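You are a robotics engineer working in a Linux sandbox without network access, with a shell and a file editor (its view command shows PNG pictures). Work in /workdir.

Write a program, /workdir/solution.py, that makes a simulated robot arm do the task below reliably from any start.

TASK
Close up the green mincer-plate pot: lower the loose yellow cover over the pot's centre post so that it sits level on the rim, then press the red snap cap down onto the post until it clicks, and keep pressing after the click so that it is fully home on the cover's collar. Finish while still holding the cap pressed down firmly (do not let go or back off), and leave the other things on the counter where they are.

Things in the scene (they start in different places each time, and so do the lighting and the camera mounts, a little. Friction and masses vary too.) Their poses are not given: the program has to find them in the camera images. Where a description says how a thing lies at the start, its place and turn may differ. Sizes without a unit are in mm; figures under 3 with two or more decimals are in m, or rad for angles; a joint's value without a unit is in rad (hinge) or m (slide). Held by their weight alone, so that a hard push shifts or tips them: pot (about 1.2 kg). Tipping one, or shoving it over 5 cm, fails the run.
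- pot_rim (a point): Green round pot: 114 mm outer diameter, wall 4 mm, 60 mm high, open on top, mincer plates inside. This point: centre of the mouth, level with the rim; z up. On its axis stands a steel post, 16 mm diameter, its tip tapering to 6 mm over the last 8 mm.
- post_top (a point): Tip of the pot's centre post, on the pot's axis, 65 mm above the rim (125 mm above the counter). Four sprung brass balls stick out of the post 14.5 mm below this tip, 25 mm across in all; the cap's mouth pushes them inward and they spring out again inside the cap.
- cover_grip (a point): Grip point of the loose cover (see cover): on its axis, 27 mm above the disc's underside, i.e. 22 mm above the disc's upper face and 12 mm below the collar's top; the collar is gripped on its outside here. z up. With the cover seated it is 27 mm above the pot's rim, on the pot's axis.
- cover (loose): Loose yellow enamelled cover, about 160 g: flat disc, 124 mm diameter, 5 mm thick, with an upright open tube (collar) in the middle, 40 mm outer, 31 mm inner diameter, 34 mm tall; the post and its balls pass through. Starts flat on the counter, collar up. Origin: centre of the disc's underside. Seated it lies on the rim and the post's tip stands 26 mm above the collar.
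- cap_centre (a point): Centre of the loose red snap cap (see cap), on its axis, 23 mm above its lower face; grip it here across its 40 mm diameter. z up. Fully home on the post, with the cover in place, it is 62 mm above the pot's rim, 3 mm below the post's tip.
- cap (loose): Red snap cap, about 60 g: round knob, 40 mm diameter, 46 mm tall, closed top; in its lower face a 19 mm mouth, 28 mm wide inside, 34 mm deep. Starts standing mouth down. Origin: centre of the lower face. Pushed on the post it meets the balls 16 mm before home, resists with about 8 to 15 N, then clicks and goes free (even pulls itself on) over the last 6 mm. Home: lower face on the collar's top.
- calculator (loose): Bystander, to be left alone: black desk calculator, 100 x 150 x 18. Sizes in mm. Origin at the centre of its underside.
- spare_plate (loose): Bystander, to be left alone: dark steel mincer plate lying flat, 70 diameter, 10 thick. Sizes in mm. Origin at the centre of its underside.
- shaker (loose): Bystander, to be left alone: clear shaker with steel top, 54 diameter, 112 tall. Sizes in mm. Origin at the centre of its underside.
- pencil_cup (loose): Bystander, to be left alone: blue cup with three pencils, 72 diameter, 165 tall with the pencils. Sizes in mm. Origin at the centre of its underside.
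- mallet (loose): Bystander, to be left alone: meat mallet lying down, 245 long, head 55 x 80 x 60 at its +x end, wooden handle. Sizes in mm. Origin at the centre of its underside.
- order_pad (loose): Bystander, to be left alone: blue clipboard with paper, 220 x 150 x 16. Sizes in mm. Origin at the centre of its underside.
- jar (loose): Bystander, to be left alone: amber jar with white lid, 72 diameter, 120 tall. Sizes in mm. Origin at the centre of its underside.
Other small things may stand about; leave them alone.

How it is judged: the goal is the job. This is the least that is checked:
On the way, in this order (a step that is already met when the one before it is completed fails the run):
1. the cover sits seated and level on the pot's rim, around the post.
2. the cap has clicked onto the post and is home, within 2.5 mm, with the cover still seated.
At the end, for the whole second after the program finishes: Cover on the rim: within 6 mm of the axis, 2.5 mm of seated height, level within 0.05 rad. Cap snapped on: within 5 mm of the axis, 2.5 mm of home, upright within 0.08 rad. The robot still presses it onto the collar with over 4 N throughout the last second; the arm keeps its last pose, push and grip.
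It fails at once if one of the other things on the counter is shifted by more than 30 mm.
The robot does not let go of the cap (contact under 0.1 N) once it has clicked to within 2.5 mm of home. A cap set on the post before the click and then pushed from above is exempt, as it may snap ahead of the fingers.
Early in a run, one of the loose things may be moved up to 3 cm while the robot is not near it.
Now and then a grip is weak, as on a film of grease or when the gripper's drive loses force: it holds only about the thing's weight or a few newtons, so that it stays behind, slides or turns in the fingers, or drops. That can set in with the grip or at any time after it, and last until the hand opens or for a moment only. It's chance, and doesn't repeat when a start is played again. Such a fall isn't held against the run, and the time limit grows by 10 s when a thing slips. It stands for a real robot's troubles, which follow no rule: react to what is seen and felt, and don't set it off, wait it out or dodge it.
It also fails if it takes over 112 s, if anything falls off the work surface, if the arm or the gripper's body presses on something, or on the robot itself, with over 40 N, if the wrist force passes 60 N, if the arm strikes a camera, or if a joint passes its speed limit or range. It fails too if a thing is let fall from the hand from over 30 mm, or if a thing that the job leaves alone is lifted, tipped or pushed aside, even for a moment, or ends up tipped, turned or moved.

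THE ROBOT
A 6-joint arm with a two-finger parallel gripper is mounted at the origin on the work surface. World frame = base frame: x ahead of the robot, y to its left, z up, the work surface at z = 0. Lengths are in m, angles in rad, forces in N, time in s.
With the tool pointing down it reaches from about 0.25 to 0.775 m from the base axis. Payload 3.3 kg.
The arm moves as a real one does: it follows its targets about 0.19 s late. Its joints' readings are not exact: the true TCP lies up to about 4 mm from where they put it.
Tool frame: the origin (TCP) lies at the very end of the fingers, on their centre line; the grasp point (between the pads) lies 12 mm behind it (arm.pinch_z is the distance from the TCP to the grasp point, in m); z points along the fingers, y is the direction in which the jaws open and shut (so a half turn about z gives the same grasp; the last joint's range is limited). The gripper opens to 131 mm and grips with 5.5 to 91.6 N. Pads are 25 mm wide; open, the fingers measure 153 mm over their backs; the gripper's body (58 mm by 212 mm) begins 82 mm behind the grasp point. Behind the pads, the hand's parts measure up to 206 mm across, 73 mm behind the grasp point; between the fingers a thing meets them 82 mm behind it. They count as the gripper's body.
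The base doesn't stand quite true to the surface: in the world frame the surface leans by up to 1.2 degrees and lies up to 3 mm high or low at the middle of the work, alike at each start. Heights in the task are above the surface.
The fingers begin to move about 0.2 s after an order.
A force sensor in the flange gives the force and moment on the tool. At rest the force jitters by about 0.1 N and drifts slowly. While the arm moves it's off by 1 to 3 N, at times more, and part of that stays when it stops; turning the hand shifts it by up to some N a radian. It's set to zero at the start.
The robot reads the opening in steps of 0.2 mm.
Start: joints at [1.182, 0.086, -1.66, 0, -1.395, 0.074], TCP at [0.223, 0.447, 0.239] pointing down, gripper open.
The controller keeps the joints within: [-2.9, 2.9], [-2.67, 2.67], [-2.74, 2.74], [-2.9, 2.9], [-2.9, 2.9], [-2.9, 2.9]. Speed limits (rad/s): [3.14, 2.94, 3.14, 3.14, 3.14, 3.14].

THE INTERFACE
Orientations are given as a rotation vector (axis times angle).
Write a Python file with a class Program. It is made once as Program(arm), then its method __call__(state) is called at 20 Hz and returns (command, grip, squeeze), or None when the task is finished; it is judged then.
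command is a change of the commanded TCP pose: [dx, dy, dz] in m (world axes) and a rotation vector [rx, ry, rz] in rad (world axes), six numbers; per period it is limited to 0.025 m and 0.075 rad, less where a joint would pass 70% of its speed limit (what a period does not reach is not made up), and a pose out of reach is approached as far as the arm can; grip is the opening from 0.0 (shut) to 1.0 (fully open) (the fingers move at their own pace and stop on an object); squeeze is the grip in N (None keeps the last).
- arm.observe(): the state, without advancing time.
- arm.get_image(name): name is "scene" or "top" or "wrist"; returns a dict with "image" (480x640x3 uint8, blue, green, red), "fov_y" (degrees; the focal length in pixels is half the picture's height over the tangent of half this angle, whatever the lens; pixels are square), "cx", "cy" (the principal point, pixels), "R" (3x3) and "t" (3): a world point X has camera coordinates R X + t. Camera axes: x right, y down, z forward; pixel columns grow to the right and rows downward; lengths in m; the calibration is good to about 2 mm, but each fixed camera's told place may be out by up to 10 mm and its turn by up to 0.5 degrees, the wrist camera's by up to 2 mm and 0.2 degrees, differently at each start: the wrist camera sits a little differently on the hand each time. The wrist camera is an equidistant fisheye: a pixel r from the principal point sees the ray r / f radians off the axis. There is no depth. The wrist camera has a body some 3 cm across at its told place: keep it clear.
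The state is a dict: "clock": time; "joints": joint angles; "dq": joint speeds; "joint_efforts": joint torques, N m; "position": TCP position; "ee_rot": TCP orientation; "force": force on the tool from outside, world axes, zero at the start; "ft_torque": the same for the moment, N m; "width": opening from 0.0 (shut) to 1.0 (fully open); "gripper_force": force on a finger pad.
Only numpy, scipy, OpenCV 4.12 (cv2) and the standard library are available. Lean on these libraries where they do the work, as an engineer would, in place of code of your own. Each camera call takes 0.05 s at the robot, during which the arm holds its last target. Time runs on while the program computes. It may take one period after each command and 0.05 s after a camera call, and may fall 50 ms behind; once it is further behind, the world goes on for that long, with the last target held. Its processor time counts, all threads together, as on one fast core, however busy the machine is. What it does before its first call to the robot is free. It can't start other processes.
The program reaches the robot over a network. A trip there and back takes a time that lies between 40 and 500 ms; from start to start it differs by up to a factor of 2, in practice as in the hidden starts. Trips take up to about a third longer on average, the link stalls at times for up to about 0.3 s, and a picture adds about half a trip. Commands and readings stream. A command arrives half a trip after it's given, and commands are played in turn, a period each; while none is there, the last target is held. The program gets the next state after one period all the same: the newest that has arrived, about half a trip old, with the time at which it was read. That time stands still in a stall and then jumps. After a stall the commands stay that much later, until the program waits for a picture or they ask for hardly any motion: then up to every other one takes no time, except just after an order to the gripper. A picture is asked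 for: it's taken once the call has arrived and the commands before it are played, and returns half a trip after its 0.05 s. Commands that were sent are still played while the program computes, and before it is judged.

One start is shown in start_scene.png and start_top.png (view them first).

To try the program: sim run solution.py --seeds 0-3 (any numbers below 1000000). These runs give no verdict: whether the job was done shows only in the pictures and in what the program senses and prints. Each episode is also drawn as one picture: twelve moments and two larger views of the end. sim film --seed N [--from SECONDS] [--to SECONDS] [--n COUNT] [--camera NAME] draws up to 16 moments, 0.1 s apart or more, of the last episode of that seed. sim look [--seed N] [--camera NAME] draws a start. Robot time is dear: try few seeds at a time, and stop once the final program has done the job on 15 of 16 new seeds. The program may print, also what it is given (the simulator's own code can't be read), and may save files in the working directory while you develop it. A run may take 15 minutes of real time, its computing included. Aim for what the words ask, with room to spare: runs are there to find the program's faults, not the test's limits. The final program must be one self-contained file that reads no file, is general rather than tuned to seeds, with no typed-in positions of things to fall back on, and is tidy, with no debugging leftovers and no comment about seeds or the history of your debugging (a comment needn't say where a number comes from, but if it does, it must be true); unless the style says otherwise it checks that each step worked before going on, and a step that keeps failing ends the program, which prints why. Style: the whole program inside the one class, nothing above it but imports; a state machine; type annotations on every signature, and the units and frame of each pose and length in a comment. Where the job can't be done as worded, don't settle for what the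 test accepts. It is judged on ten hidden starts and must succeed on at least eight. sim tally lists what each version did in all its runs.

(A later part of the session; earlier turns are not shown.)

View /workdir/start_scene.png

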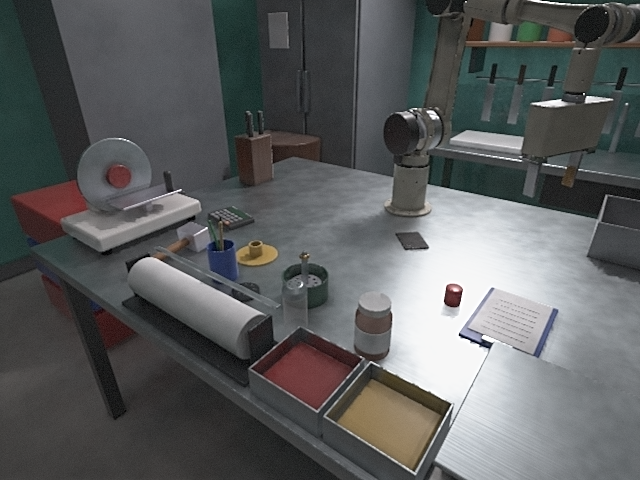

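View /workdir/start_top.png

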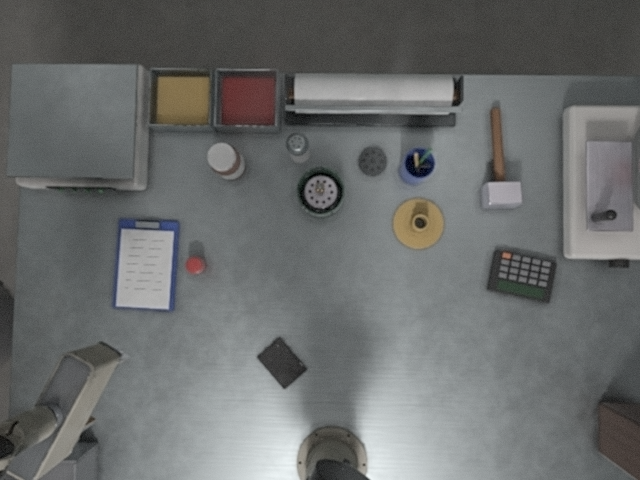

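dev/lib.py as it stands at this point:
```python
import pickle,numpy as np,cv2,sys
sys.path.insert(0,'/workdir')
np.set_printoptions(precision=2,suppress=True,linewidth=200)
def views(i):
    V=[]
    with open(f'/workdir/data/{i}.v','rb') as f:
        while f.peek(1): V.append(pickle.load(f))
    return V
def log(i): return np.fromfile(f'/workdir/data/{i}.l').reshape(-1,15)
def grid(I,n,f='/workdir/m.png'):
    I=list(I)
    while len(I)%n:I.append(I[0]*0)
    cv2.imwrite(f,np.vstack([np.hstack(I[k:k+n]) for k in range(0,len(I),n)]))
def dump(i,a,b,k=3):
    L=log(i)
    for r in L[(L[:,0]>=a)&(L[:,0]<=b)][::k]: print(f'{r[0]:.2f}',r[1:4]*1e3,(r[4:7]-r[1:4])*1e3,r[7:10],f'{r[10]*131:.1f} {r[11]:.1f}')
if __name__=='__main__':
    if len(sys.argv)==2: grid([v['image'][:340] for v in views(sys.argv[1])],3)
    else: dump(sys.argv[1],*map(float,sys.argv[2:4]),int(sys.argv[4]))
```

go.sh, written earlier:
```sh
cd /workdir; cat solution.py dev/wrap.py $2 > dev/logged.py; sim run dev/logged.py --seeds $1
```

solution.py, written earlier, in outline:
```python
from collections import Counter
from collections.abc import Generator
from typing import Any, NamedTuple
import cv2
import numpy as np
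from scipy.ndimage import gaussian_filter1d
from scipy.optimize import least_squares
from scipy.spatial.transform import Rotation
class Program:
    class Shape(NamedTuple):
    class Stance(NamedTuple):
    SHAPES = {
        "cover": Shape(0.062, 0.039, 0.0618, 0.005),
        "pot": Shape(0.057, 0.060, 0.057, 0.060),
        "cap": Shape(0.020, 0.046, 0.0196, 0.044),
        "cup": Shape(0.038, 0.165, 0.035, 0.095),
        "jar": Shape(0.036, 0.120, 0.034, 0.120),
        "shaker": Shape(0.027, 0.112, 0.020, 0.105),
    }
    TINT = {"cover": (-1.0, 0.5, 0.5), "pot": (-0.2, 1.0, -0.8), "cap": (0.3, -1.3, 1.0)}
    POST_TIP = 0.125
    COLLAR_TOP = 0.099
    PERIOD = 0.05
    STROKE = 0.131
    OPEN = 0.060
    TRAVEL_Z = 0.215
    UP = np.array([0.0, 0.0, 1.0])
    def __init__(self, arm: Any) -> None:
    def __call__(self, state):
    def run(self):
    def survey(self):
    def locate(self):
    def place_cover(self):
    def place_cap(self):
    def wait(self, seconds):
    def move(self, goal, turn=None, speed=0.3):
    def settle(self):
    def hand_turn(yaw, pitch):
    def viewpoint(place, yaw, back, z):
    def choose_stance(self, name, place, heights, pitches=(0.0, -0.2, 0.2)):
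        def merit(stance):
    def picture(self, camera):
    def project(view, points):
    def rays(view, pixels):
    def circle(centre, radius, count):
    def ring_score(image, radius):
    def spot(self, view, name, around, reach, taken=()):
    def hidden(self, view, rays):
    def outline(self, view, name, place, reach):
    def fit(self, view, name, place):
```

```bash
cd /workdir; cat > solution.py <<'E'
from collections import Counter
from collections.abc import Generator, Sequence
from typing import Any, NamedTuple

import cv2
import numpy as np
from scipy.ndimage import gaussian_filter1d
from scipy.optimize import least_squares
from scipy.spatial.transform import Rotation


class Program:
    """Seats the cover on the pot, then presses the snap cap home and keeps pressing.

    A state machine: each state_* method yields one command per period and returns the name of
    the next state. Lengths are in m, angles in rad, forces in N and times in s. A thing's
    "place" is the centre of its underside in the world frame.
    """

    class Failed(Exception):
        """The job cannot go on; the message says why."""

    class Shape(NamedTuple):
        """An upright round thing (m, from its place)."""

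        radius: float
        height: float
        ring_radius: float  # the circle that shows best from above
        ring_height: float

    class Stance(NamedTuple):
        """How the hand stands over a thing."""

        yaw: float  # rad, heading of tool x about world z
        pitch: float  # rad, lean about the jaws' axis
        height: float  # m, TCP above the thing's place

    View = dict[str, Any]
    Motion = Generator[np.ndarray, None, None]
    Check = Generator[np.ndarray, None, bool]
    State = Generator[np.ndarray, None, str]

    SHAPES = {
        "cover": Shape(0.062, 0.039, 0.0618, 0.005),
        "pot": Shape(0.057, 0.060, 0.057, 0.060),
        "cap": Shape(0.020, 0.046, 0.0197, 0.043),
        "cup": Shape(0.038, 0.165, 0.035, 0.095),
        "jar": Shape(0.036, 0.120, 0.034, 0.120),
        "shaker": Shape(0.027, 0.112, 0.020, 0.105),
    }
    # Weights of blue, green and red that make each part stand out from the counter.
    TINT = {"cover": (-1.0, 0.5, 0.5), "pot": (-0.2, 1.0, -0.8), "cap": (0.3, -1.3, 1.0)}
    GRIP_HEIGHTS = {"cover": (0.013, 0.022), "cap": (0.018, 0.028)}  # m, TCP above the place
    SQUEEZE = {"cover": 20.0, "cap": 70.0}  # N
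    # Boxes around fingers, carriages, body and camera (m, tool frame): half size in x and y,
    # and how far behind the TCP each begins.
    HAND = np.array([[0.015, 0.047, 0.0], [0.029, 0.075, 0.084],
                     [0.029, 0.106, 0.093], [0.085, 0.030, 0.165]])
    RIM = 0.060  # m above the pot's place
    COLLAR_TOP = 0.099  # m above the pot's place, cover seated
    POST_TIP = 0.125  # m above the pot's place
    STROKE = 0.131  # m between the pads, fully open
    OPEN = 0.060  # m between the pads, to pass over collar or cap
    TRAVEL_Z = 0.215  # m, world z of the TCP at which a carried part clears everything
    CAMERA_AHEAD = 0.069  # m, wrist camera from the TCP along tool x
    PRESS = 20.0  # N, more than the balls resist with
    PERIOD = 0.05  # s
    TRIES = 4
    UP = np.array([0.0, 0.0, 1.0])  # world frame

    def __init__(self, arm: Any) -> None:
        self.arm = arm
        self.reading = arm.observe()
        self.target = np.array(self.reading["position"])  # commanded TCP (m, world frame)
        self.turn = Rotation.from_rotvec(self.reading["ee_rot"])  # commanded, tool to world
        self.parked = (self.target, self.turn)  # start pose, clear of the top camera's view
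        self.opening = self.OPEN  # m
        self.squeeze = self.SQUEEZE["cover"]  # N
        self.places: dict[str, np.ndarray] = {}  # m, world frame
        self.part = "cover"  # the part being fitted
        self.stance = self.Stance(0.0, 0.0, 0.0)  # the grasp on that part
        self.held = np.zeros(3)  # its place in the hand (m, tool frame)
        self.jaw_centre = 0.0  # where the wrist camera sees the jaws' middle (m, tool y)
        self.pot_yaw = 0.0  # rad, heading of tool x for all work at the pot
        self.setbacks: Counter[tuple[str, str]] = Counter()
        self.machine = self.run()

    def __call__(self, state: dict[str, Any]) -> tuple[np.ndarray, float, float] | None:
        self.reading = state
        command = next(self.machine, None)  # shift (m) and rotation vector (rad), world axes
        if command is None:
            return None
        self.target = self.target + command[:3]
        self.turn = Rotation.from_rotvec(command[3:]) * self.turn
        return command, self.opening / self.STROKE, self.squeeze

    def run(self) -> Motion:
        """Steps through the states until the job is done or has failed."""
        name = "survey"
        try:
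            while name != "done":
                name = yield from getattr(self, f"state_{name}")()
            print("Done: the cover is seated and the cap is held pressed home.")
        except self.Failed as reason:
            print(f"Stopped in {name}: {reason}.")

    def setback(self, problem: str, next_state: str) -> str:
        """Counts a failed check and gives the state that deals with it, or ends the job."""
        self.setbacks[self.part, problem] += 1
        if self.setbacks[self.part, problem] >= self.TRIES:
            raise self.Failed(f"the {self.part} {problem}, {self.TRIES} times")
        print(f"{self.reading['clock']:.1f} s: the {self.part} {problem}.")
        return next_state

    # ------------------------------------------------------------------ states

    def state_survey(self) -> State:
        """Finds the parts and the tall bystanders roughly, with the top camera."""
        self.places = self.survey()
        missing = [name for name in self.TINT if name not in self.places]
        if missing:
            yield from self.wait(0.5)
            return self.setback(f"cannot be fitted: no {' or '.join(missing)} seen", "survey")
        return "approach"

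    def state_approach(self) -> State:
        """Measures the part with the wrist camera and brings the open hand over it."""
        part = self.part
        yaw = self.choose_stance(part, self.GRIP_HEIGHTS[part]).yaw
        yield from self.rise()
        yield from self.move(self.viewpoint(part, yaw, 0.05), self.hand_turn(yaw))
        high = yield from self.look()
        rough = self.spot(high, part, self.places[part], (0.07, 0.07))  # m, world frame
        place = None if rough is None else self.fit([high], part, rough)  # m, world frame
        if place is None:
            return self.setback("was not found standing under the hand", "recover")
        self.places[part] = place
        self.refresh_neighbours(high)
        self.stance = self.choose_stance(part, self.GRIP_HEIGHTS[part])
        turn = self.hand_turn(self.stance.yaw, self.stance.pitch)
        yield from self.move(place + 0.19 * self.UP, turn)
        yield from self.move(place + 0.10 * self.UP)
        low = yield from self.look()
        place = self.fit([high, low], part, place)
        if place is None:
            return self.setback("looked different from close by", "approach")
        self.places[part] = place
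        return "pick"

    def state_pick(self) -> State:
        """Grips the part, lifts it a little and checks that it came along."""
        if (yield from self.grasp()):
            yield from self.move(self.target + 0.018 * self.UP)
            slide = self.track_held((yield from self.look()))  # m
            if slide < 0.005:
                return f"carry_{self.part}"
        return self.setback("did not come up with the hand", "put_back")

    def state_carry_cover(self) -> State:
        """Measures the pot past the cover's edge, then holds the cover over the post."""
        pitch = self.stance.pitch
        self.pot_yaw = self.choose_stance("pot", [self.RIM + self.stance.height], [pitch]).yaw
        if not (yield from self.carry(self.viewpoint("pot", self.pot_yaw, 0.125),
                                      self.hand_turn(self.pot_yaw, pitch))):
            return self.setback("dropped on the way", "recover")
        while True:
            view = yield from self.look()
            rough = self.spot(view, "pot", self.places["pot"], (0.06, 0.06))  # m, world frame
            pot = None if rough is None else self.fit([view], "pot", rough)  # m, world frame
            if not self.holding():
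                return self.setback("dropped on the way", "recover")
            if pot is not None:
                break
            self.setback("waits for a clear view of the pot", "carry_cover")
        self.places["pot"] = pot
        if self.track_held(view) > 0.02:
            return self.setback("shifted in the fingers", "put_back")
        yield from self.move(self.tcp_for(self.POST_TIP + 0.025))
        return "seat_cover"

    def state_seat_cover(self) -> State:
        """Lowers the cover around the post until the rim bears it."""
        view = yield from self.look()
        if not self.holding():
            return self.setback("dropped over the pot", "check_cover")
        if self.track_held(view) > 0.02:
            return self.setback("shifted in the fingers", "put_back")
        rest = self.reading["force"]  # N, world axes
        yield from self.move(self.tcp_for(self.POST_TIP + 0.004))
        for command in self.move(self.tcp_for(self.RIM + 0.005), speed=0.05):
            if self.reading["force"][2] - rest[2] > 10.0:
                break
            yield command
        yield from self.set_down(self.tcp_for(self.RIM - 0.005)[2])
        return "check_cover"

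    def state_check_cover(self) -> State:
        """Looks straight down the post: the cover must lie on the rim, centred on it."""
        yield from self.release()
        pot = self.places["pot"]  # m, world frame
        height = pot[2] + self.POST_TIP + 0.05  # m, world z
        yield from self.rise(height)
        yield from self.move(self.viewpoint("pot", self.pot_yaw, self.CAMERA_AHEAD, height),
                             self.hand_turn(self.pot_yaw))
        view = yield from self.look()
        cover = self.fit([view], "cover", pot + self.RIM * self.UP)  # m, world frame
        post = None if cover is None else self.spot_post(view, cover)  # m, world x and y
        if post is None or abs(cover[2] - pot[2] - self.RIM) > 0.005:
            self.part = "cover"
            return self.setback("is not seated on the rim", "recover")
        self.places["cover"] = cover
        self.places["pot"] = np.r_[post, cover[2] - self.RIM]
        if np.linalg.norm(cover[:2] - post) > 0.004:
            self.part = "cover"
            return self.setback("lies off centre", "centre_cover")
        self.part = "cap"
        return "approach"

    def state_centre_cover(self) -> State:
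        """Grips the cover where it lies on the rim and moves it onto the pot's axis."""
        self.stance = self.Stance(self.pot_yaw, 0.0, self.GRIP_HEIGHTS["cover"][0])
        yield from self.move(np.r_[self.places["cover"][:2], self.target[2]])
        if (yield from self.grasp()):
            yield from self.move(self.target + 0.005 * self.UP)
            yield from self.move(self.tcp_for(self.RIM + 0.005))
            yield from self.set_down(self.tcp_for(self.RIM - 0.005)[2])
        return "check_cover"

    def state_carry_cap(self) -> State:
        """Holds the cap over the post and checks how it sits in the fingers."""
        above = self.places["pot"] + (self.POST_TIP + 0.046) * self.UP  # TCP (m, world frame)
        if (yield from self.carry(np.r_[above[:2], self.TRAVEL_Z],
                                  self.hand_turn(self.pot_yaw, self.stance.pitch))):
            yield from self.move(above)
        view = yield from self.look()
        if not self.holding():
            return self.setback("dropped on the way", "recover")
        if self.track_held(view) > 0.025:
            return self.setback("shifted in the fingers", "put_back")
        return "press_cap"

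    def state_press_cap(self) -> State:
        """Presses the gripped cap over the balls and onto the collar."""
        yield from self.move(self.tcp_for(self.POST_TIP + 0.001), speed=0.04)
        yield from self.settle()
        rest = self.reading["force"]  # N, world axes
        while True:
            firm = yield from self.press(self.tcp_for(self.COLLAR_TOP)[2], rest)
            seen = self.holding() and np.isfinite(self.track_held(self.picture("wrist")))
            short = self.reading["position"][2] - self.tcp_for(self.COLLAR_TOP)[2]  # m
            if not seen or short > 0.006:
                return self.setback("did not go home in the grip", "push_cap")
            if firm:
                return "done"
            self.setback("is home but slides in the fingers", "press_cap")
            self.squeeze = 90.0

    def state_push_cap(self) -> State:
        """Leaves the cap standing on the post and pushes it home with the shut fingertips."""
        yield from self.release()
        pot = self.places["pot"]  # m, world frame
        height = self.SHAPES["cap"].height  # m
        yield from self.rise(pot[2] + self.POST_TIP + height + 0.03)
        yield from self.move(self.viewpoint("pot", self.pot_yaw, 0.03, self.target[2]),
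                             self.hand_turn(self.pot_yaw))
        view = yield from self.look()
        cap = self.fit([view], "cap", pot + (self.COLLAR_TOP + 0.016) * self.UP)  # m, world frame
        if cap is None or np.linalg.norm(cap[:2] - pot[:2]) > 0.015:
            return self.setback("is not on the post", "recover")
        self.opening = 0.0
        self.held = np.array([0.0, self.jaw_centre, height])
        yield from self.move(self.tcp_for(self.POST_TIP + 0.015))
        yield from self.move(self.tcp_for(cap[2] - pot[2] + 0.006), speed=0.04)
        yield from self.settle()
        home = self.tcp_for(self.COLLAR_TOP)[2]  # m, world z
        firm = yield from self.press(home, self.reading["force"])
        if firm and abs(self.reading["position"][2] - home) < 0.005:
            return "done"
        return self.setback("did not go home under the fingertips", "push_cap")

    def state_put_back(self) -> State:
        """Sets a badly held part down where it came from, to grip it afresh."""
        if self.holding():
            place = self.places[self.part]  # m, world frame
            if np.linalg.norm(self.target[:2] - place[:2]) > 0.02:
                turn = self.hand_turn(self.stance.yaw, self.stance.pitch)
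                if not (yield from self.carry(np.r_[place[:2], self.TRAVEL_Z], turn)):
                    return self.setback("dropped on the way", "recover")
                yield from self.move(place + (self.SHAPES[self.part].height + 0.005) * self.UP)
            yield from self.set_down(place[2] + self.stance.height)
        yield from self.release()
        return "approach"

    def state_recover(self) -> State:
        """Clears the top camera's view and finds a lost part again."""
        yield from self.release()
        yield from self.rise()
        yield from self.move(*self.parked, speed=0.45)
        found = self.survey()
        if self.part not in found:
            return self.setback("is nowhere to be seen", "recover")
        self.places[self.part] = found[self.part]
        return "approach"

    # ---------------------------------------------------------------- handling

    def holding(self) -> bool:
        """Whether the jaws are ordered shut and something keeps them apart."""
        return self.opening == 0.0 and self.reading["width"] * self.STROKE > 0.03

    def grasp(self) -> Check:
        """Goes down around the part and shuts the jaws; tells whether they caught it."""
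        place = self.places[self.part]  # m, world frame
        self.held = self.turn.inv().apply(-self.stance.height * self.UP) + [0, self.jaw_centre, 0]
        yield from self.move(place - self.turn.apply(self.held), speed=0.12)
        yield from self.settle()
        self.opening, self.squeeze = 0.0, self.SQUEEZE[self.part]
        yield from self.wait(0.9)
        self.held[[0, 2]] = self.turn.inv().apply(place - self.reading["position"])[[0, 2]]
        return self.holding()

    def release(self) -> Motion:
        """Opens the jaws and waits until they are clear."""
        self.opening = self.OPEN
        for command in self.wait(2.0):
            if self.reading["width"] * self.STROKE > self.OPEN - 0.005:
                return
            yield command

    def carry(self, goal: np.ndarray, turn: Rotation) -> Check:
        """Takes the part to a TCP goal (m, world frame) at travel height; stops if it drops."""
        for leg in (self.rise(), self.move(goal, turn)):
            for command in leg:
                if not self.holding():
                    return False
                yield command
        return True

    def tcp_for(self, height: float) -> np.ndarray:
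        """TCP (m, world frame) that puts the held part at a height (m) over the pot's place."""
        return self.places["pot"] + height * self.UP - self.turn.apply(self.held)

    def set_down(self, floor: float) -> Motion:
        """Creeps down until the part is borne, or the TCP gets to floor (m, world z)."""
        yield from self.settle()
        rest = self.reading["force"][2]  # N
        for _ in self.wait(12.0):
            if self.reading["force"][2] - rest > 3.5 or self.target[2] < floor:
                break
            # The arm is stiff: bounding the target's lead (m) bounds the force, however late
            # the readings are.
            lead = self.reading["position"][2] - self.target[2]
            yield np.r_[-np.clip(0.0018 - lead, 0.0, 0.0002) * self.UP, np.zeros(3)]
        yield np.r_[0.001 * self.UP, np.zeros(3)]

    def press(self, home: float, rest: np.ndarray) -> Check:
        """Pushes down, giving way sideways, until the force stays firm or the travel runs out.

        home is the TCP's expected end (m, world z), rest the unloaded force (N, world axes).
        """
        firm_for, clock = 0.0, None  # s
        for _ in self.wait(25.0):
            stalled, clock = self.reading["clock"] == clock, self.reading["clock"]
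            if stalled:
                yield np.zeros(6)
                continue
            force = self.reading["force"] - rest  # N, world axes
            short = self.reading["position"][2] - home  # m
            firm_for = firm_for + self.PERIOD if force[2] > self.PRESS and short < 0.005 else 0.0
            if firm_for > 0.6:
                return True
            if short < -0.006:
                break
            wanted = self.PRESS + (3.0 if short < 0.005 else 10.0)  # N
            top_speed = 0.0025 if short < 0.003 else 0.005  # m/s
            sink = np.clip(0.0002 * (wanted - force[2]), -0.0003, top_speed)  # m/s
            give = 0.00008 * (force[:2] - np.clip(force[:2], -1.5, 1.5))  # m/s, world axes
            yield np.r_[give, -sink, np.zeros(3)] * self.PERIOD
        return False

    # ------------------------------------------------------------------ motion

    def wait(self, seconds: float) -> Motion:
        """Holds the target."""
        for _ in range(round(seconds / self.PERIOD)):
            yield np.zeros(6)

    def move(self, goal: np.ndarray, turn: Rotation | None = None, speed: float = 0.3) -> Motion:
        """Eases the TCP straight to goal (m, world frame), at no more than speed (m/s)."""
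        shift = goal - self.target  # m, world axes
        spin = np.zeros(3) if turn is None else (turn * self.turn.inv()).as_rotvec()  # rad
        distance, angle = np.linalg.norm(shift), np.linalg.norm(spin)
        seconds = max(np.pi / 2 * distance / speed, 1.3 * angle, 2.2 * np.sqrt(distance))
        phase = np.linspace(0, np.pi, int(seconds / self.PERIOD) + 2)
        for share in -np.diff(np.cos(phase)) / 2:
            yield share * np.r_[shift, spin]

    def rise(self, height: float = TRAVEL_Z) -> Motion:
        """Moves the TCP straight up to a height (m, world z), unless it is higher already."""
        yield from self.move(np.r_[self.target[:2], max(height, self.target[2])])

    def settle(self) -> Motion:
        """Waits until the arm has caught up with its target."""
        yield from self.wait(0.35)
        for command in self.wait(2.0):
            lag = np.linalg.norm(self.reading["position"] - self.target)  # m
            if lag < 0.001 and np.abs(self.reading["dq"]).max() < 0.006:
                return
            yield command
        # What the controller left out of the commands is not made up: go on from the reading.
        self.target = np.array(self.reading["position"])
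        self.turn = Rotation.from_rotvec(self.reading["ee_rot"])

    @staticmethod
    def hand_turn(yaw: float, pitch: float = 0.0) -> Rotation:
        """Tool-to-world rotation of a downward hand (rad, as in Stance)."""
        return Rotation.from_euler("xyz", [np.pi, pitch, yaw])

    def viewpoint(self, name: str, yaw: float, back: float, z: float = TRAVEL_Z) -> np.ndarray:
        """TCP (m, world frame) drawn back from a thing by back (m) against the heading yaw."""
        return np.r_[self.places[name][:2] - back * np.array([np.cos(yaw), np.sin(yaw)]), z]

    def choose_stance(self, name: str, heights: Sequence[float],
                      pitches: Sequence[float] = (0.0, -0.2, 0.2)) -> Stance:
        """The plainest stance over a thing that keeps the hand clear of its neighbours."""
        place = self.places[name]  # m, world frame
        bearing = np.arctan2(place[1], place[0])  # rad
        points = self.obstacles(name)

        def merit(stance: Program.Stance) -> float:
            gap = self.clearance(points, place, stance)  # m
            return (min(gap, 0.02) + 0.1 * min(gap, 0.05) - 0.001 * abs(stance.yaw - bearing)
                    - 0.04 * abs(stance.pitch) - 0.4 * stance.height)

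        return max((self.Stance(bearing + swing, pitch, height)
                    for swing in np.linspace(-1.5, 1.5, 31)
                    for pitch in pitches for height in heights), key=merit)

    def obstacles(self, name: str) -> np.ndarray:
        """Points (m, world frame) on all known things but the named one and the current part."""
        rings = [self.circle(place + z * self.UP, self.SHAPES[other].radius, 20)
                 for other, place in self.places.items() if other not in (name, self.part)
                 for z in np.linspace(0.0, self.SHAPES[other].height, 5)[1:]]
        if name != "pot":
            rings.append(self.circle(self.places["pot"] + self.POST_TIP * self.UP, 0.012, 8))
        return np.vstack(rings)

    def clearance(self, points: np.ndarray, place: np.ndarray, stance: Stance) -> float:
        """Signed gap (m) from the hand, standing over place, to points (m, world frame)."""
        to_tool = self.hand_turn(stance.yaw, stance.pitch).inv()
        local = to_tool.apply(points - place - stance.height * self.UP)  # m, tool frame
        excess = np.c_[np.abs(local[:, :2]), local[:, 2]][:, None] - self.HAND * [1, 1, -1]
        outside = np.linalg.norm(np.maximum(excess, 0.0), axis=2)
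        return float((outside + np.minimum(excess.max(axis=2), 0.0)).min())

    # ------------------------------------------------------------------ vision

    def picture(self, camera: str) -> View:
        """A picture with its camera model and the arm's reading."""
        view = dict(self.arm.get_image(camera))
        view["image"] = view["image"].astype(np.float32)
        view["focal"] = len(view["image"]) / 2 / np.tan(np.radians(view["fov_y"]) / 2)  # pixels
        view["centre"] = np.array([view["cx"], view["cy"]])  # pixels
        view["eye"] = -view["R"].T @ view["t"]  # m, world frame
        view["fisheye"] = camera == "wrist"
        view["reading"] = self.reading = self.arm.observe()
        return view

    def look(self) -> Generator[np.ndarray, None, View]:
        """A wrist picture, once the arm is still."""
        yield from self.settle()
        return self.picture("wrist")

    def survey(self) -> dict[str, np.ndarray]:
        """Places (m, world frame) of the things that the top camera sees within reach."""
        view = self.picture("top")
        found: dict[str, np.ndarray] = {}
        for name in self.SHAPES:
            place = self.spot(view, name, np.array([0.5, 0.0, 0.0]), (0.32, 0.56), found)
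            if place is not None:
                found[name] = place
        return found

    def refresh_neighbours(self, view: View) -> None:
        """Corrects the places of the tall bystanders near the part from a wrist picture."""
        for name in ("cup", "jar", "shaker"):
            old = self.places.get(name)  # m, world frame
            if old is not None and np.linalg.norm(old - self.places[self.part]) < 0.19:
                others = {key: place for key, place in self.places.items() if key != name}
                around = np.r_[old[:2], self.places[self.part][2]]  # m, world frame
                new = self.spot(view, name, around, (0.05, 0.05), others)  # m, world frame
                self.places[name] = around if new is None else new

    def track_held(self, view: View) -> float:
        """Measures the part in the hand; returns how far it has slid (m), infinite if unseen."""
        tcp = view["reading"]["position"]  # m, world frame
        # Only the near edge of a held cap shows, which gives its height and nothing more.
        axes = np.eye(3) if self.part == "cover" else self.UP[None]
        for sag in (0.0, 0.015, -0.015):  # m
            guess = tcp + self.turn.apply(self.held) - sag * self.UP  # m, world frame
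            place = self.fit([view], self.part, guess, axes)  # m, world frame
            if place is not None:
                before, self.held = self.held, self.turn.inv().apply(place - tcp)
                self.jaw_centre = self.held[1]
                return float(np.linalg.norm((self.held - before)[[0, 2]]))
        return np.inf

    def spot(self, view: View, name: str, around: np.ndarray, reach: tuple[float, float],
             taken: dict[str, np.ndarray] | None = None) -> np.ndarray | None:
        """A thing's rough place (m, world frame), by its colour and the size of its ring.

        It is sought within reach (m, world x and y) of around, away from the taken places.
        """
        shape, cell = self.SHAPES[name], 0.002  # m per cell
        grid, image = self.rectify(view, around + shape.ring_height * self.UP,
                                   np.add(reach, shape.radius), cell)
        blue, green, red = cv2.split(cv2.blur(image, (int(1.3 * shape.ring_radius / cell),) * 2))
        allowed = {
            "cover": (green - blue > 12) & (red - blue > 20),
            "pot": np.abs(red - blue) < 15,
            "cap": (red - green > 25) & (red - green > 2 * (green - blue)),
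            "cup": blue - red > 5,
            "jar": (green > 105) & (np.abs(red - blue) < 25),
            "shaker": np.abs(red - blue) < 20,
        }[name] & (np.abs(grid - around)[..., :2] <= reach).all(axis=2)
        for other, place in (taken or {}).items():
            apart = np.hypot(grid[..., 0] - place[0], grid[..., 1] - place[1])  # m
            allowed &= apart > self.SHAPES[other].radius + 0.01
        _, best, _, (column, row) = cv2.minMaxLoc(
            self.ring_score(image, shape.ring_radius / cell) * allowed)
        return np.r_[grid[row, column, :2], around[2]] if best > 0.45 else None

    def spot_post(self, view: View, cover: np.ndarray) -> np.ndarray | None:
        """The post (m, world x and y): a grey disc in the collar of the cover (m, world frame)."""
        radius, cell = 0.0078, 0.0005  # m, m per cell
        shoulder = cover + (self.POST_TIP - self.RIM - 0.01) * self.UP  # m, world frame
        grid, image = self.rectify(view, shoulder, np.full(2, 0.02), cell)
        yellow = cv2.blur(image @ self.TINT["cover"], (int(1.5 * radius / cell),) * 2)
        score = self.ring_score(image, radius / cell) - 0.01 * (yellow - yellow.min())
        in_collar = np.linalg.norm(grid - shoulder, axis=2) < 0.01
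        _, best, _, (column, row) = cv2.minMaxLoc(score * in_collar)
        return grid[row, column, :2] if best > 0.3 else None

    def fit(self, views: list[View], name: str, place: np.ndarray,
            axes: np.ndarray = np.eye(3)) -> np.ndarray | None:
        """Refines a place (m, world frame) along axes until the part's ring fits its edges."""
        shape = self.SHAPES[name]

        def miss(shift: np.ndarray, centre: np.ndarray, edges: list[np.ndarray]) -> np.ndarray:
            centre = centre + shift @ axes  # m, world frame
            hits = [view["eye"] + (centre[2] - view["eye"][2]) * rays / rays[:, 2:]
                    for view, rays in zip(views, edges)]  # m, world frame
            return np.linalg.norm(np.vstack(hits) - centre, axis=1) - shape.ring_radius

        for reach in (12, 7, 4):  # pixels
            centre = place + shape.ring_height * self.UP  # m, world frame
            edges = [self.edge_rays(view, name, centre, reach) for view in views]
            if min(map(len, edges)) < 15:
                return None
            result = least_squares(miss, np.zeros(len(axes)), args=(centre, edges),
                                   loss="cauchy", f_scale=0.0005, x_scale=0.001)
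            place = place + result.x @ axes
        return place if np.mean(np.abs(result.fun) < 0.0008) > 0.65 else None

    def edge_rays(self, view: View, name: str, centre: np.ndarray, reach: int) -> np.ndarray:
        """Rays (world axes) to where the part's tint ends, within reach (pixels) of its ring."""
        points = self.project(view, self.circle(centre, self.SHAPES[name].ring_radius, 120))
        outward = points - self.project(view, centre)
        outward /= np.linalg.norm(outward, axis=1, keepdims=True)
        steps = np.arange(-reach, reach + 0.1, 0.25, dtype=np.float32)
        lines = points[:, None] + steps[:, None] * outward[:, None]
        tint = cv2.remap(view["image"], lines, None, cv2.INTER_LINEAR,
                         borderMode=cv2.BORDER_REPLICATE) @ self.TINT[name]
        fall = -4 * gaussian_filter1d(tint, 3, axis=1, order=1, mode="nearest")  # per pixel
        rays = self.rays(view, lines[np.arange(len(lines)), fall.argmax(axis=1)])
        hidden = self.behind_hand(view, rays) | self.behind_hand(view, self.rays(view, points))
        return rays[(fall.max(axis=1) > 1.5) & ~hidden]

    def behind_hand(self, view: View, rays: np.ndarray) -> np.ndarray:
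        """Which of the wrist camera's rays (world axes) end on a finger or the gripper's body."""
        reading = view["reading"]
        to_tool = Rotation.from_rotvec(reading["ee_rot"]).inv()
        eye = to_tool.apply(view["eye"] - reading["position"])  # m, tool frame
        slopes = to_tool.apply(rays)
        slopes /= slopes[:, 2:]
        along = np.linspace(-0.094, 0.001, 12)[:, None, None]  # m, tool z over the fingers
        x, y, _ = np.moveaxis(eye + (along - eye[2]) * slopes, 2, 0)  # m, tool frame
        past_pad = np.abs(y) - reading["width"] * self.STROKE / 2  # m
        on_finger = (np.abs(x) < 0.016) & (past_pad > -0.002) & (past_pad < 0.018)
        return on_finger.any(axis=0) | (slopes[:, 0] < -0.49)

    def rectify(self, view: View, centre: np.ndarray, half_size: np.ndarray,
                cell: float) -> tuple[np.ndarray, np.ndarray]:
        """A level grid of points around centre (m, world frame), and the picture on it."""
        x, y = np.meshgrid(*(np.arange(-half, half, cell) for half in half_size))
        grid = centre + np.dstack([x, y, np.zeros_like(x)])
        return grid, cv2.remap(view["image"], self.project(view, grid), None, cv2.INTER_LINEAR)

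    @staticmethod
    def ring_score(image: np.ndarray, radius: float) -> np.ndarray:
        """For each cell, how well the edges around it follow a circle (cells); at most 1."""
        smooth = cv2.GaussianBlur(np.log(image + 20), (0, 0), 0.8)
        gx, gy = cv2.Sobel(smooth, -1, 1, 0) / 8, cv2.Sobel(smooth, -1, 0, 1) / 8
        energy = (gx * gx + gy * gy).mean(axis=2) + 0.02 ** 2
        size = int(radius + 3)
        y, x = np.mgrid[-size:size + 1, -size:size + 1]
        ring = np.exp(-0.5 * ((np.hypot(x, y) - radius) / 0.8) ** 2)
        # Doubled angles make light-to-dark and dark-to-light edges count alike.
        kernel = ring / ring.sum() * np.exp(2j * np.arctan2(y, x))
        return (cv2.filter2D((gx * gx - gy * gy).mean(axis=2) / energy, -1, kernel.real)
                + cv2.filter2D((2 * gx * gy).mean(axis=2) / energy, -1, kernel.imag))

    @staticmethod
    def project(view: View, points: np.ndarray) -> np.ndarray:
        """Pixels at which points (m, world frame) appear."""
        local = points @ view["R"].T + view["t"]  # m, camera frame
        scale = 1 / local[..., 2:]
        if view["fisheye"]:
            off_axis = np.linalg.norm(local[..., :2], axis=-1, keepdims=True) + 1e-12  # m
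            scale = np.arctan2(off_axis, local[..., 2:]) / off_axis
        return (local[..., :2] * scale * view["focal"] + view["centre"]).astype(np.float32)

    @staticmethod
    def rays(view: View, pixels: np.ndarray) -> np.ndarray:
        """Unit rays (world axes) through pixels of a wrist picture."""
        offset = (pixels - view["centre"]) / view["focal"]  # rad
        angle = np.linalg.norm(offset, axis=1, keepdims=True)
        return np.c_[offset * np.sinc(angle / np.pi), np.cos(angle)] @ view["R"]

    @staticmethod
    def circle(centre: np.ndarray, radius: float, count: int) -> np.ndarray:
        """Points of a level circle (m, world frame)."""
        angle = np.linspace(0, 2 * np.pi, count, endpoint=False)
        return centre + radius * np.c_[np.cos(angle), np.sin(angle), np.zeros(count)]
E
cat >> dev/wrap.py <<'E'
    def fit(self, views, name, place, *a):
        p = super().fit(views, name, place, *a)
        print(f"  {self.reading['clock']:.1f} fit", name, len(views), None if p is None else (p*1e3).round(1)) if not a else None
        return p
    def track_held(self, v):
        s = super().track_held(v); print(f"  {self.reading['clock']:.1f} held", (self.held*1e3).round(1), f"slide {s*1e3:.1f} gf {self.reading['gripper_force']:.1f}",
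           f"short {(self.reading['position'][2]-self.tcp_for(.099)[2])*1e3:.1f}", self.reading["force"].round(1)); return s
    def spot_post(self, v, c):
        p = super().spot_post(v, c); print("  post-pot, post-cover", None if p is None else (((p-self.places["pot"][:2])*1e3).round(1), ((p-c[:2])*1e3).round(1))); return p
    def choose_stance(self, n, *a):
        s = super().choose_stance(n, *a); print("  stance", n, np.array(s).round(3), f"gap {1e3*self.clearance(self.obstacles(n), self.places[n], s):.0f}"); return s
E
cat > dev/t2.py <<'E'
from lib import *
import glob
from solution import Program
d=pickle.load(open(glob.glob('/workdir/data/start*')[0],'rb'))
class A:
    def observe(s):return d['state']
    def get_image(s,n):return dict(d['top'],image=s.im)
O=[]
for s in range(36):
    a=A();a.im=cv2.imread(f'/workdir/tops/{s}.png');P=Program(a);P.places=P.survey();v=P.picture('top');im=a.im.copy();o=''
    for n,p in P.places.items():
        S=P.SHAPES[n];px=P.project(v,P.circle(p+[0,0,S.ring_height],S.ring_radius,30));cv2.polylines(im,[px.round().astype(int)],True,(0,255,0));cv2.putText(im,n,tuple(px[0].astype(int)),0,.4,(0,255,255))
    for n in('cover','cap'):
        P.part=n;st=P.choose_stance(n,P.GRIP_HEIGHTS[n]);o+=f' {n} {np.array(st)} {1e3*P.clearance(P.obstacles(n),P.places[n],st):.0f}'
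        P.places['cover']=P.places['pot']+[0,0,.06]
    print(s,len(P.places),o);O.append(im[110:350,150:520])
grid(O,5)
E
python3 dev/t2.py; cp m.png m0.png; bash dev/go.sh 0-3
```

View /workdir/m0.png

```text
0 6  cover [-0.68  0.    0.01] 28 cap [0.55 0.   0.02] 134
1 6  cover [-0.34  0.    0.01] 68 cap [-0.08  0.    0.02] 63
2 6  cover [0.38 0.   0.01] 60 cap [-0.1   0.    0.02] 49
3 6  cover [-0.59  0.    0.01] 121 cap [-0.15  0.    0.02] 88
4 6  cover [0.46 0.   0.01] 104 cap [-0.5   0.    0.02] 70
5 6  cover [-0.22  0.    0.01] 45 cap [-0.12  0.    0.02] 57
6 6  cover [-0.56  0.    0.01] 38 cap [0.21 0.   0.02] 6
7 6  cover [0.32 0.   0.01] 63 cap [-0.76  0.    0.02] 53
8 6  cover [-0.45  0.    0.01] 88 cap [0.05 0.   0.02] 35
9 6  cover [0.6  0.   0.01] 137 cap [-0.64  0.    0.02] 18
10 6  cover [0.29 0.   0.01] 180 cap [0.67 0.   0.02] 29
11 6  cover [-0.65  0.    0.01] 135 cap [0.38 0.   0.02] 86
12 6  cover [0.25 0.   0.01] 60 cap [0.16 0.   0.02] 165
13 6  cover [0.33 0.   0.01] 52 cap [0.05 0.   0.02] 60
14 6  cover [-0.59  0.    0.01] 232 cap [0.09 0.   0.03] 13
15 6  cover [-0.27  0.    0.01] 75 cap [1.1  0.   0.02] 55
16 6  cover [1.13 0.   0.01] 58 cap [0.07 0.   0.02] 70
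17 6  cover [-0.1   0.    0.01] 52 cap [0.17 0.   0.02] 56
18 6  cover [-0.52  0.    0.01] 95 cap [-0.15  0.    0.02] 22
19 6  cover [-0.38  0.    0.01] 79 cap [-0.68  0.    0.02] 55
20 6  cover [-0.58  0.    0.01] 123 cap [0.42 0.   0.02] 118
21 6  cover [-1.39  0.    0.01] 31 cap [-0.1   0.    0.02] 50
22 6  cover [0.11 0.   0.01] 70 cap [0.57 0.   0.02] 100
23 6  cover [0.35 0.   0.01] 89 cap [-0.82  0.    0.02] 51
24 6  cover [-0.18  0.    0.01] 53 cap [-0.86  0.    0.02] 22
25 6  cover [0.32 0.   0.01] 62 cap [0.08 0.   0.02] 100
26 6  cover [-0.45  0.    0.01] 73 cap [-0.07  0.    0.02] 73
27 6  cover [0.27 0.   0.01] 51 cap [-1.14  0.    0.02] 50
28 6  cover [-0.21  0.    0.01] 53 cap [-0.79  0.    0.02] 32
29 6  cover [0.56 0.   0.01] 111 cap [-0.6   0.    0.02] 179
30 6  cover [0.15 0.   0.01] 68 cap [0.43 0.   0.02] 79
31 6  cover [0.15 0.   0.01] 60 cap [-0.39  0.    0.02] 55
32 6  cover [-0.22  0.    0.01] 65 cap [0.88 0.   0.02] 18
33 6  cover [0.32 0.   0.01] 114 cap [-0.04  0.    0.02] 59
34 6  cover [0.03 0.   0.01] 48 cap [0.51 0.   0.02] 107
35 6  cover [-0.15  0.    0.01] 66 cap [0.2  0.   0.02] 164
seed 0: ran (110.13 s, 0.37 s of it while the program computed)
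  peaks (forces smoothed over 0.04 s; joint_speed as a share of its limit): {'wrist_N': 45.26, 'joint_speed': 0.21}
  printed:
    LOG 8557773556
      stance cover [-0.061  0.     0.013] gap 52
      4.4 fit cover 1 [652.3 169.2   0.8]
      stance cover [-0.246  0.     0.013] gap 53
      7.0 fit cover 2 [652.4 169.4   1.6]
      11.3 held [ 0.2  1.7 13.4] slide 0.6 gf 20.0 short -79.3 [ 5.3 -7.5 -2.5]
      stance pot [-0.574  0.     0.073] gap 143
      16.1 fit pot 1 [ 456.3 -301.5   -2.3]
      16.1 held [ 0.2  1.5 13.1] slide 0.2 gf 20.0 short 105.6 [ 6.4 -9.2 -1.8]
      18.3 held [ 0.2  1.7 12.9] slide 0.2 gf 20.0 short 51.6 [ 5.4 -9.7 -2.2]
      27.2 fit cover 1 [ 456.3 -301.2   57.4]
      post-pot, post-cover (array([ 0.5, -1.2]), array([ 0.5, -1.5]))
      stance cap [-0.057  0.     0.018] gap 108
      30.4 fit cap 1 [447.8 -31.1  -1. ]
      stance cap [-0.069  0.     0.018] gap 102
      33.0 fit cap 2 [447.9 -31.   -0.4]
      37.2 held [-0.1  1.7 22.1] slide 3.7 gf 70.0 short -82.5 [ 6.2 -5.7 -1.2]
      41.5 held [-0.1  1.7 20.3] slide 1.9 gf 70.0 short 52.0 [ 5.8 -9.5 -0.3]
      68.4 held [-0.1  1.7 20.1] slide 0.2 gf 70.0 short 12.4 [ 4.4 -8.9 29.3]
    68.4 s: the cap did not go home in the grip.
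      71.2 fit cap 1 [ 458.  -303.3  114.1]
    98.0 s: the cap did not go home under the fingertips.
      100.8 fit cap 1 [ 461.  -295.7   94.3]
    Done: the cover is seated and the cap is held pressed home.
seed 1: ran (106.12 s, 0.38 s of it while the program computed)
  peaks (forces smoothed over 0.04 s; joint_speed as a share of its limit): {'wrist_N': 39.95, 'joint_speed': 0.24}
  printed:
    LOG 8557954182
      stance cover [-0.316  0.     0.013] gap 69
      5.0 fit cover 1 [ 556.8 -215.2   -2. ]
      stance cover [-0.369  0.     0.013] gap 86
      7.4 fit cover 2 [ 557.1 -215.1   -1.9]
      11.2 held [ 0.4 -0.1 12.7] slide 0.9 gf 20.0 short -82.5 [-6.3  1.  -2.7]
      stance pot [0.413 0.    0.073] gap 52
      15.6 fit pot 1 [578.7 308.8   1.7]
      15.6 held [ 0.6  0.1 12.7] slide 0.1 gf 20.0 short 102.1 [-3.2 -1.3 -2.6]
      17.6 held [ 0.5 -0.1 12.5] slide 0.2 gf 20.0 short 51.6 [-3.6 -0.5 -1.9]
      25.1 fit cover 1 [579.1 308.7  62. ]
      post-pot, post-cover (array([ 0.8, -0.2]), array([0.5, 0. ]))
      stance cap [-0.041  0.     0.018] gap 65
      28.1 fit cap 1 [589.4 -37.4  -1.7]
      stance cap [-0.063  0.     0.018] gap 55
      30.4 fit cap 2 [589.5 -37.1  -0.7]
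      34.3 held [-0.1 -0.1 20. ] slide 1.6 gf 70.0 short -85.4 [-5.8 -0.2 -0.6]
      38.5 held [-0.1 -0.1 21. ] slide 1.0 gf 70.0 short 51.6 [-2.4 -1.  -0.5]
      65.3 held [-0.1 -0.1 21.2] slide 0.1 gf 70.0 short 10.7 [-5.  -1.3 29.2]
    65.3 s: the cap did not go home in the grip.
      67.8 fit cap 1 [581.1 309.3 118.1]
    94.4 s: the cap did not go home under the fingertips.
      96.9 fit cap 1 [575.5 315.5  94.9]
    Done: the cover is seated and the cap is held pressed home.
seed 2: stopped at 112.01 s: out of time (112.01 s, 0.72 s of it while the program computed)
  peaks (forces smoothed over 0.04 s; joint_speed as a share of its limit): {'wrist_N': 39.12, 'joint_speed': 0.31}
  printed:
    LOG 8557934038
      stance cover [0.388 0.    0.013] gap 60
      3.6 fit cover 1 [576.4 234.8   0.6]
      stance cover [0.387 0.    0.013] gap 58
      5.9 fit cover 2 [576.4 235.1   1. ]
      9.8 held [ 0.5  1.5 12.7] slide 1.0 gf 20.0 short -79.5 [-1.1 -1.3 -1.7]
      stance pot [0.097 0.    0.073] gap 133
      13.2 fit pot 1 [519.   72.2  -1.4]
      13.2 held [ 0.6  1.4 12.5] slide 0.2 gf 20.0 short 105.2 [-1.7 -1.5 -1.6]
      15.2 held [ 0.5  1.4 12.5] slide 0.1 gf 20.0 short 51.5 [-1.9 -1.2 -2. ]
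      22.7 fit cover 1 [519.2  71.6  59.2]
      post-pot, post-cover (array([-0.3, -0.6]), array([-0.5,  0. ]))
      stance cap [-0.099  0.     0.018] gap 51
      25.7 fit cap 1 [ 569.2 -245.    -2.9]
      stance cap [-0.106  0.     0.018] gap 51
      28.1 fit cap 2 [ 569.3 -244.8   -2.1]
      32.0 held [-0.1  1.4 19.9] slide 1.4 gf 70.0 short -84.1 [-2.1 -0.9 -1.5]
      36.2 held [-0.1  1.4 20.2] slide 0.3 gf 70.0 short 52.2 [-1.3 -0.9 -0.7]
      62.9 held [-0.1  1.4 19.9] slide 0.3 gf 70.0 short 12.7 [-3.2 -0.4 27.5]
    62.9 s: the cap did not go home in the grip.
      65.3 fit cap 1 [520.6  71.5 115.6]
    91.9 s: the cap did not go home under the fingertips.
      94.3 fit cap 1 [518.1  80.5 100.4]
    101.3 s: the cap did not go home under the fingertips.
      103.9 fit cap 1 None
    103.9 s: the cap is not on the post.
      stance cap [-1.024  0.     0.018] gap 35
      110.2 fit cap 1 [439.5 176.9  -1.2]
      stance cap [-0.817  0.     0.018] gap 41
seed 3: ran (111.85 s, 0.38 s of it while the program computed)
  peaks (forces smoothed over 0.04 s; joint_speed as a share of its limit): {'wrist_N': 43.88, 'joint_speed': 0.26}
  printed:
    LOG 8557937759
      stance cover [-0.577  0.     0.013] gap 126
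      6.0 fit cover 1 [ 520.1 -343.2   -2.2]
      stance cover [-0.583  0.     0.013] gap 130
      8.4 fit cover 2 [ 520.3 -343.3   -1.8]
      12.4 held [ 0.9  1.1 13.2] slide 0.9 gf 20.0 short -82.6 [-0.1 -2.7 -2.9]
      stance pot [0.63  0.    0.073] gap 184
      17.7 fit pot 1 [419.4 310.6   2.6]
      17.7 held [ 1.2  1.2 12.9] slide 0.5 gf 20.0 short 100.9 [ 0.6 -0.7 -2.1]
      19.9 held [ 1.2  1.1 13. ] slide 0.1 gf 20.0 short 51.4 [-0.  -1.4 -2.2]
      28.1 fit cover 1 [419.9 310.3  62.1]
      post-pot, post-cover (array([ 0. , -0.3]), array([-0.5,  0. ]))
      stance cap [-0.102  0.     0.018] gap 88
      31.3 fit cap 1 [481.7 -45.5  -1.4]
      stance cap [-0.094  0.     0.018] gap 95
      33.8 fit cap 2 [481.8 -45.4  -0.4]
      37.9 held [-0.1  1.1 20.6] slide 2.2 gf 70.0 short -85.7 [ 0.2 -2.  -1.8]
      42.4 held [-0.1  1.1 21.2] slide 0.6 gf 70.0 short 51.2 [ 0.3 -0.9 -1.2]
      69.2 held [-0.1  1.1 21.4] slide 0.2 gf 70.0 short 11.0 [-1.9 -2.6 28.8]
    69.2 s: the cap did not go home in the grip.
      71.8 fit cap 1 [423.5 312.9 118.3]
    98.5 s: the cap did not go home under the fingertips.
      101.2 fit cap 1 [417.3 319.5  93. ]
    Done: the cover is seated and the cap is held pressed home.
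seed 0 drawn, picture: /workdir/pics/film_8_0.png
seed 1 drawn, picture: /workdir/pics/film_8_1.png
seed 2 drawn, picture: /workdir/pics/film_8_2.png
seed 3 drawn, picture: /workdir/pics/film_8_3.png
4 run
```

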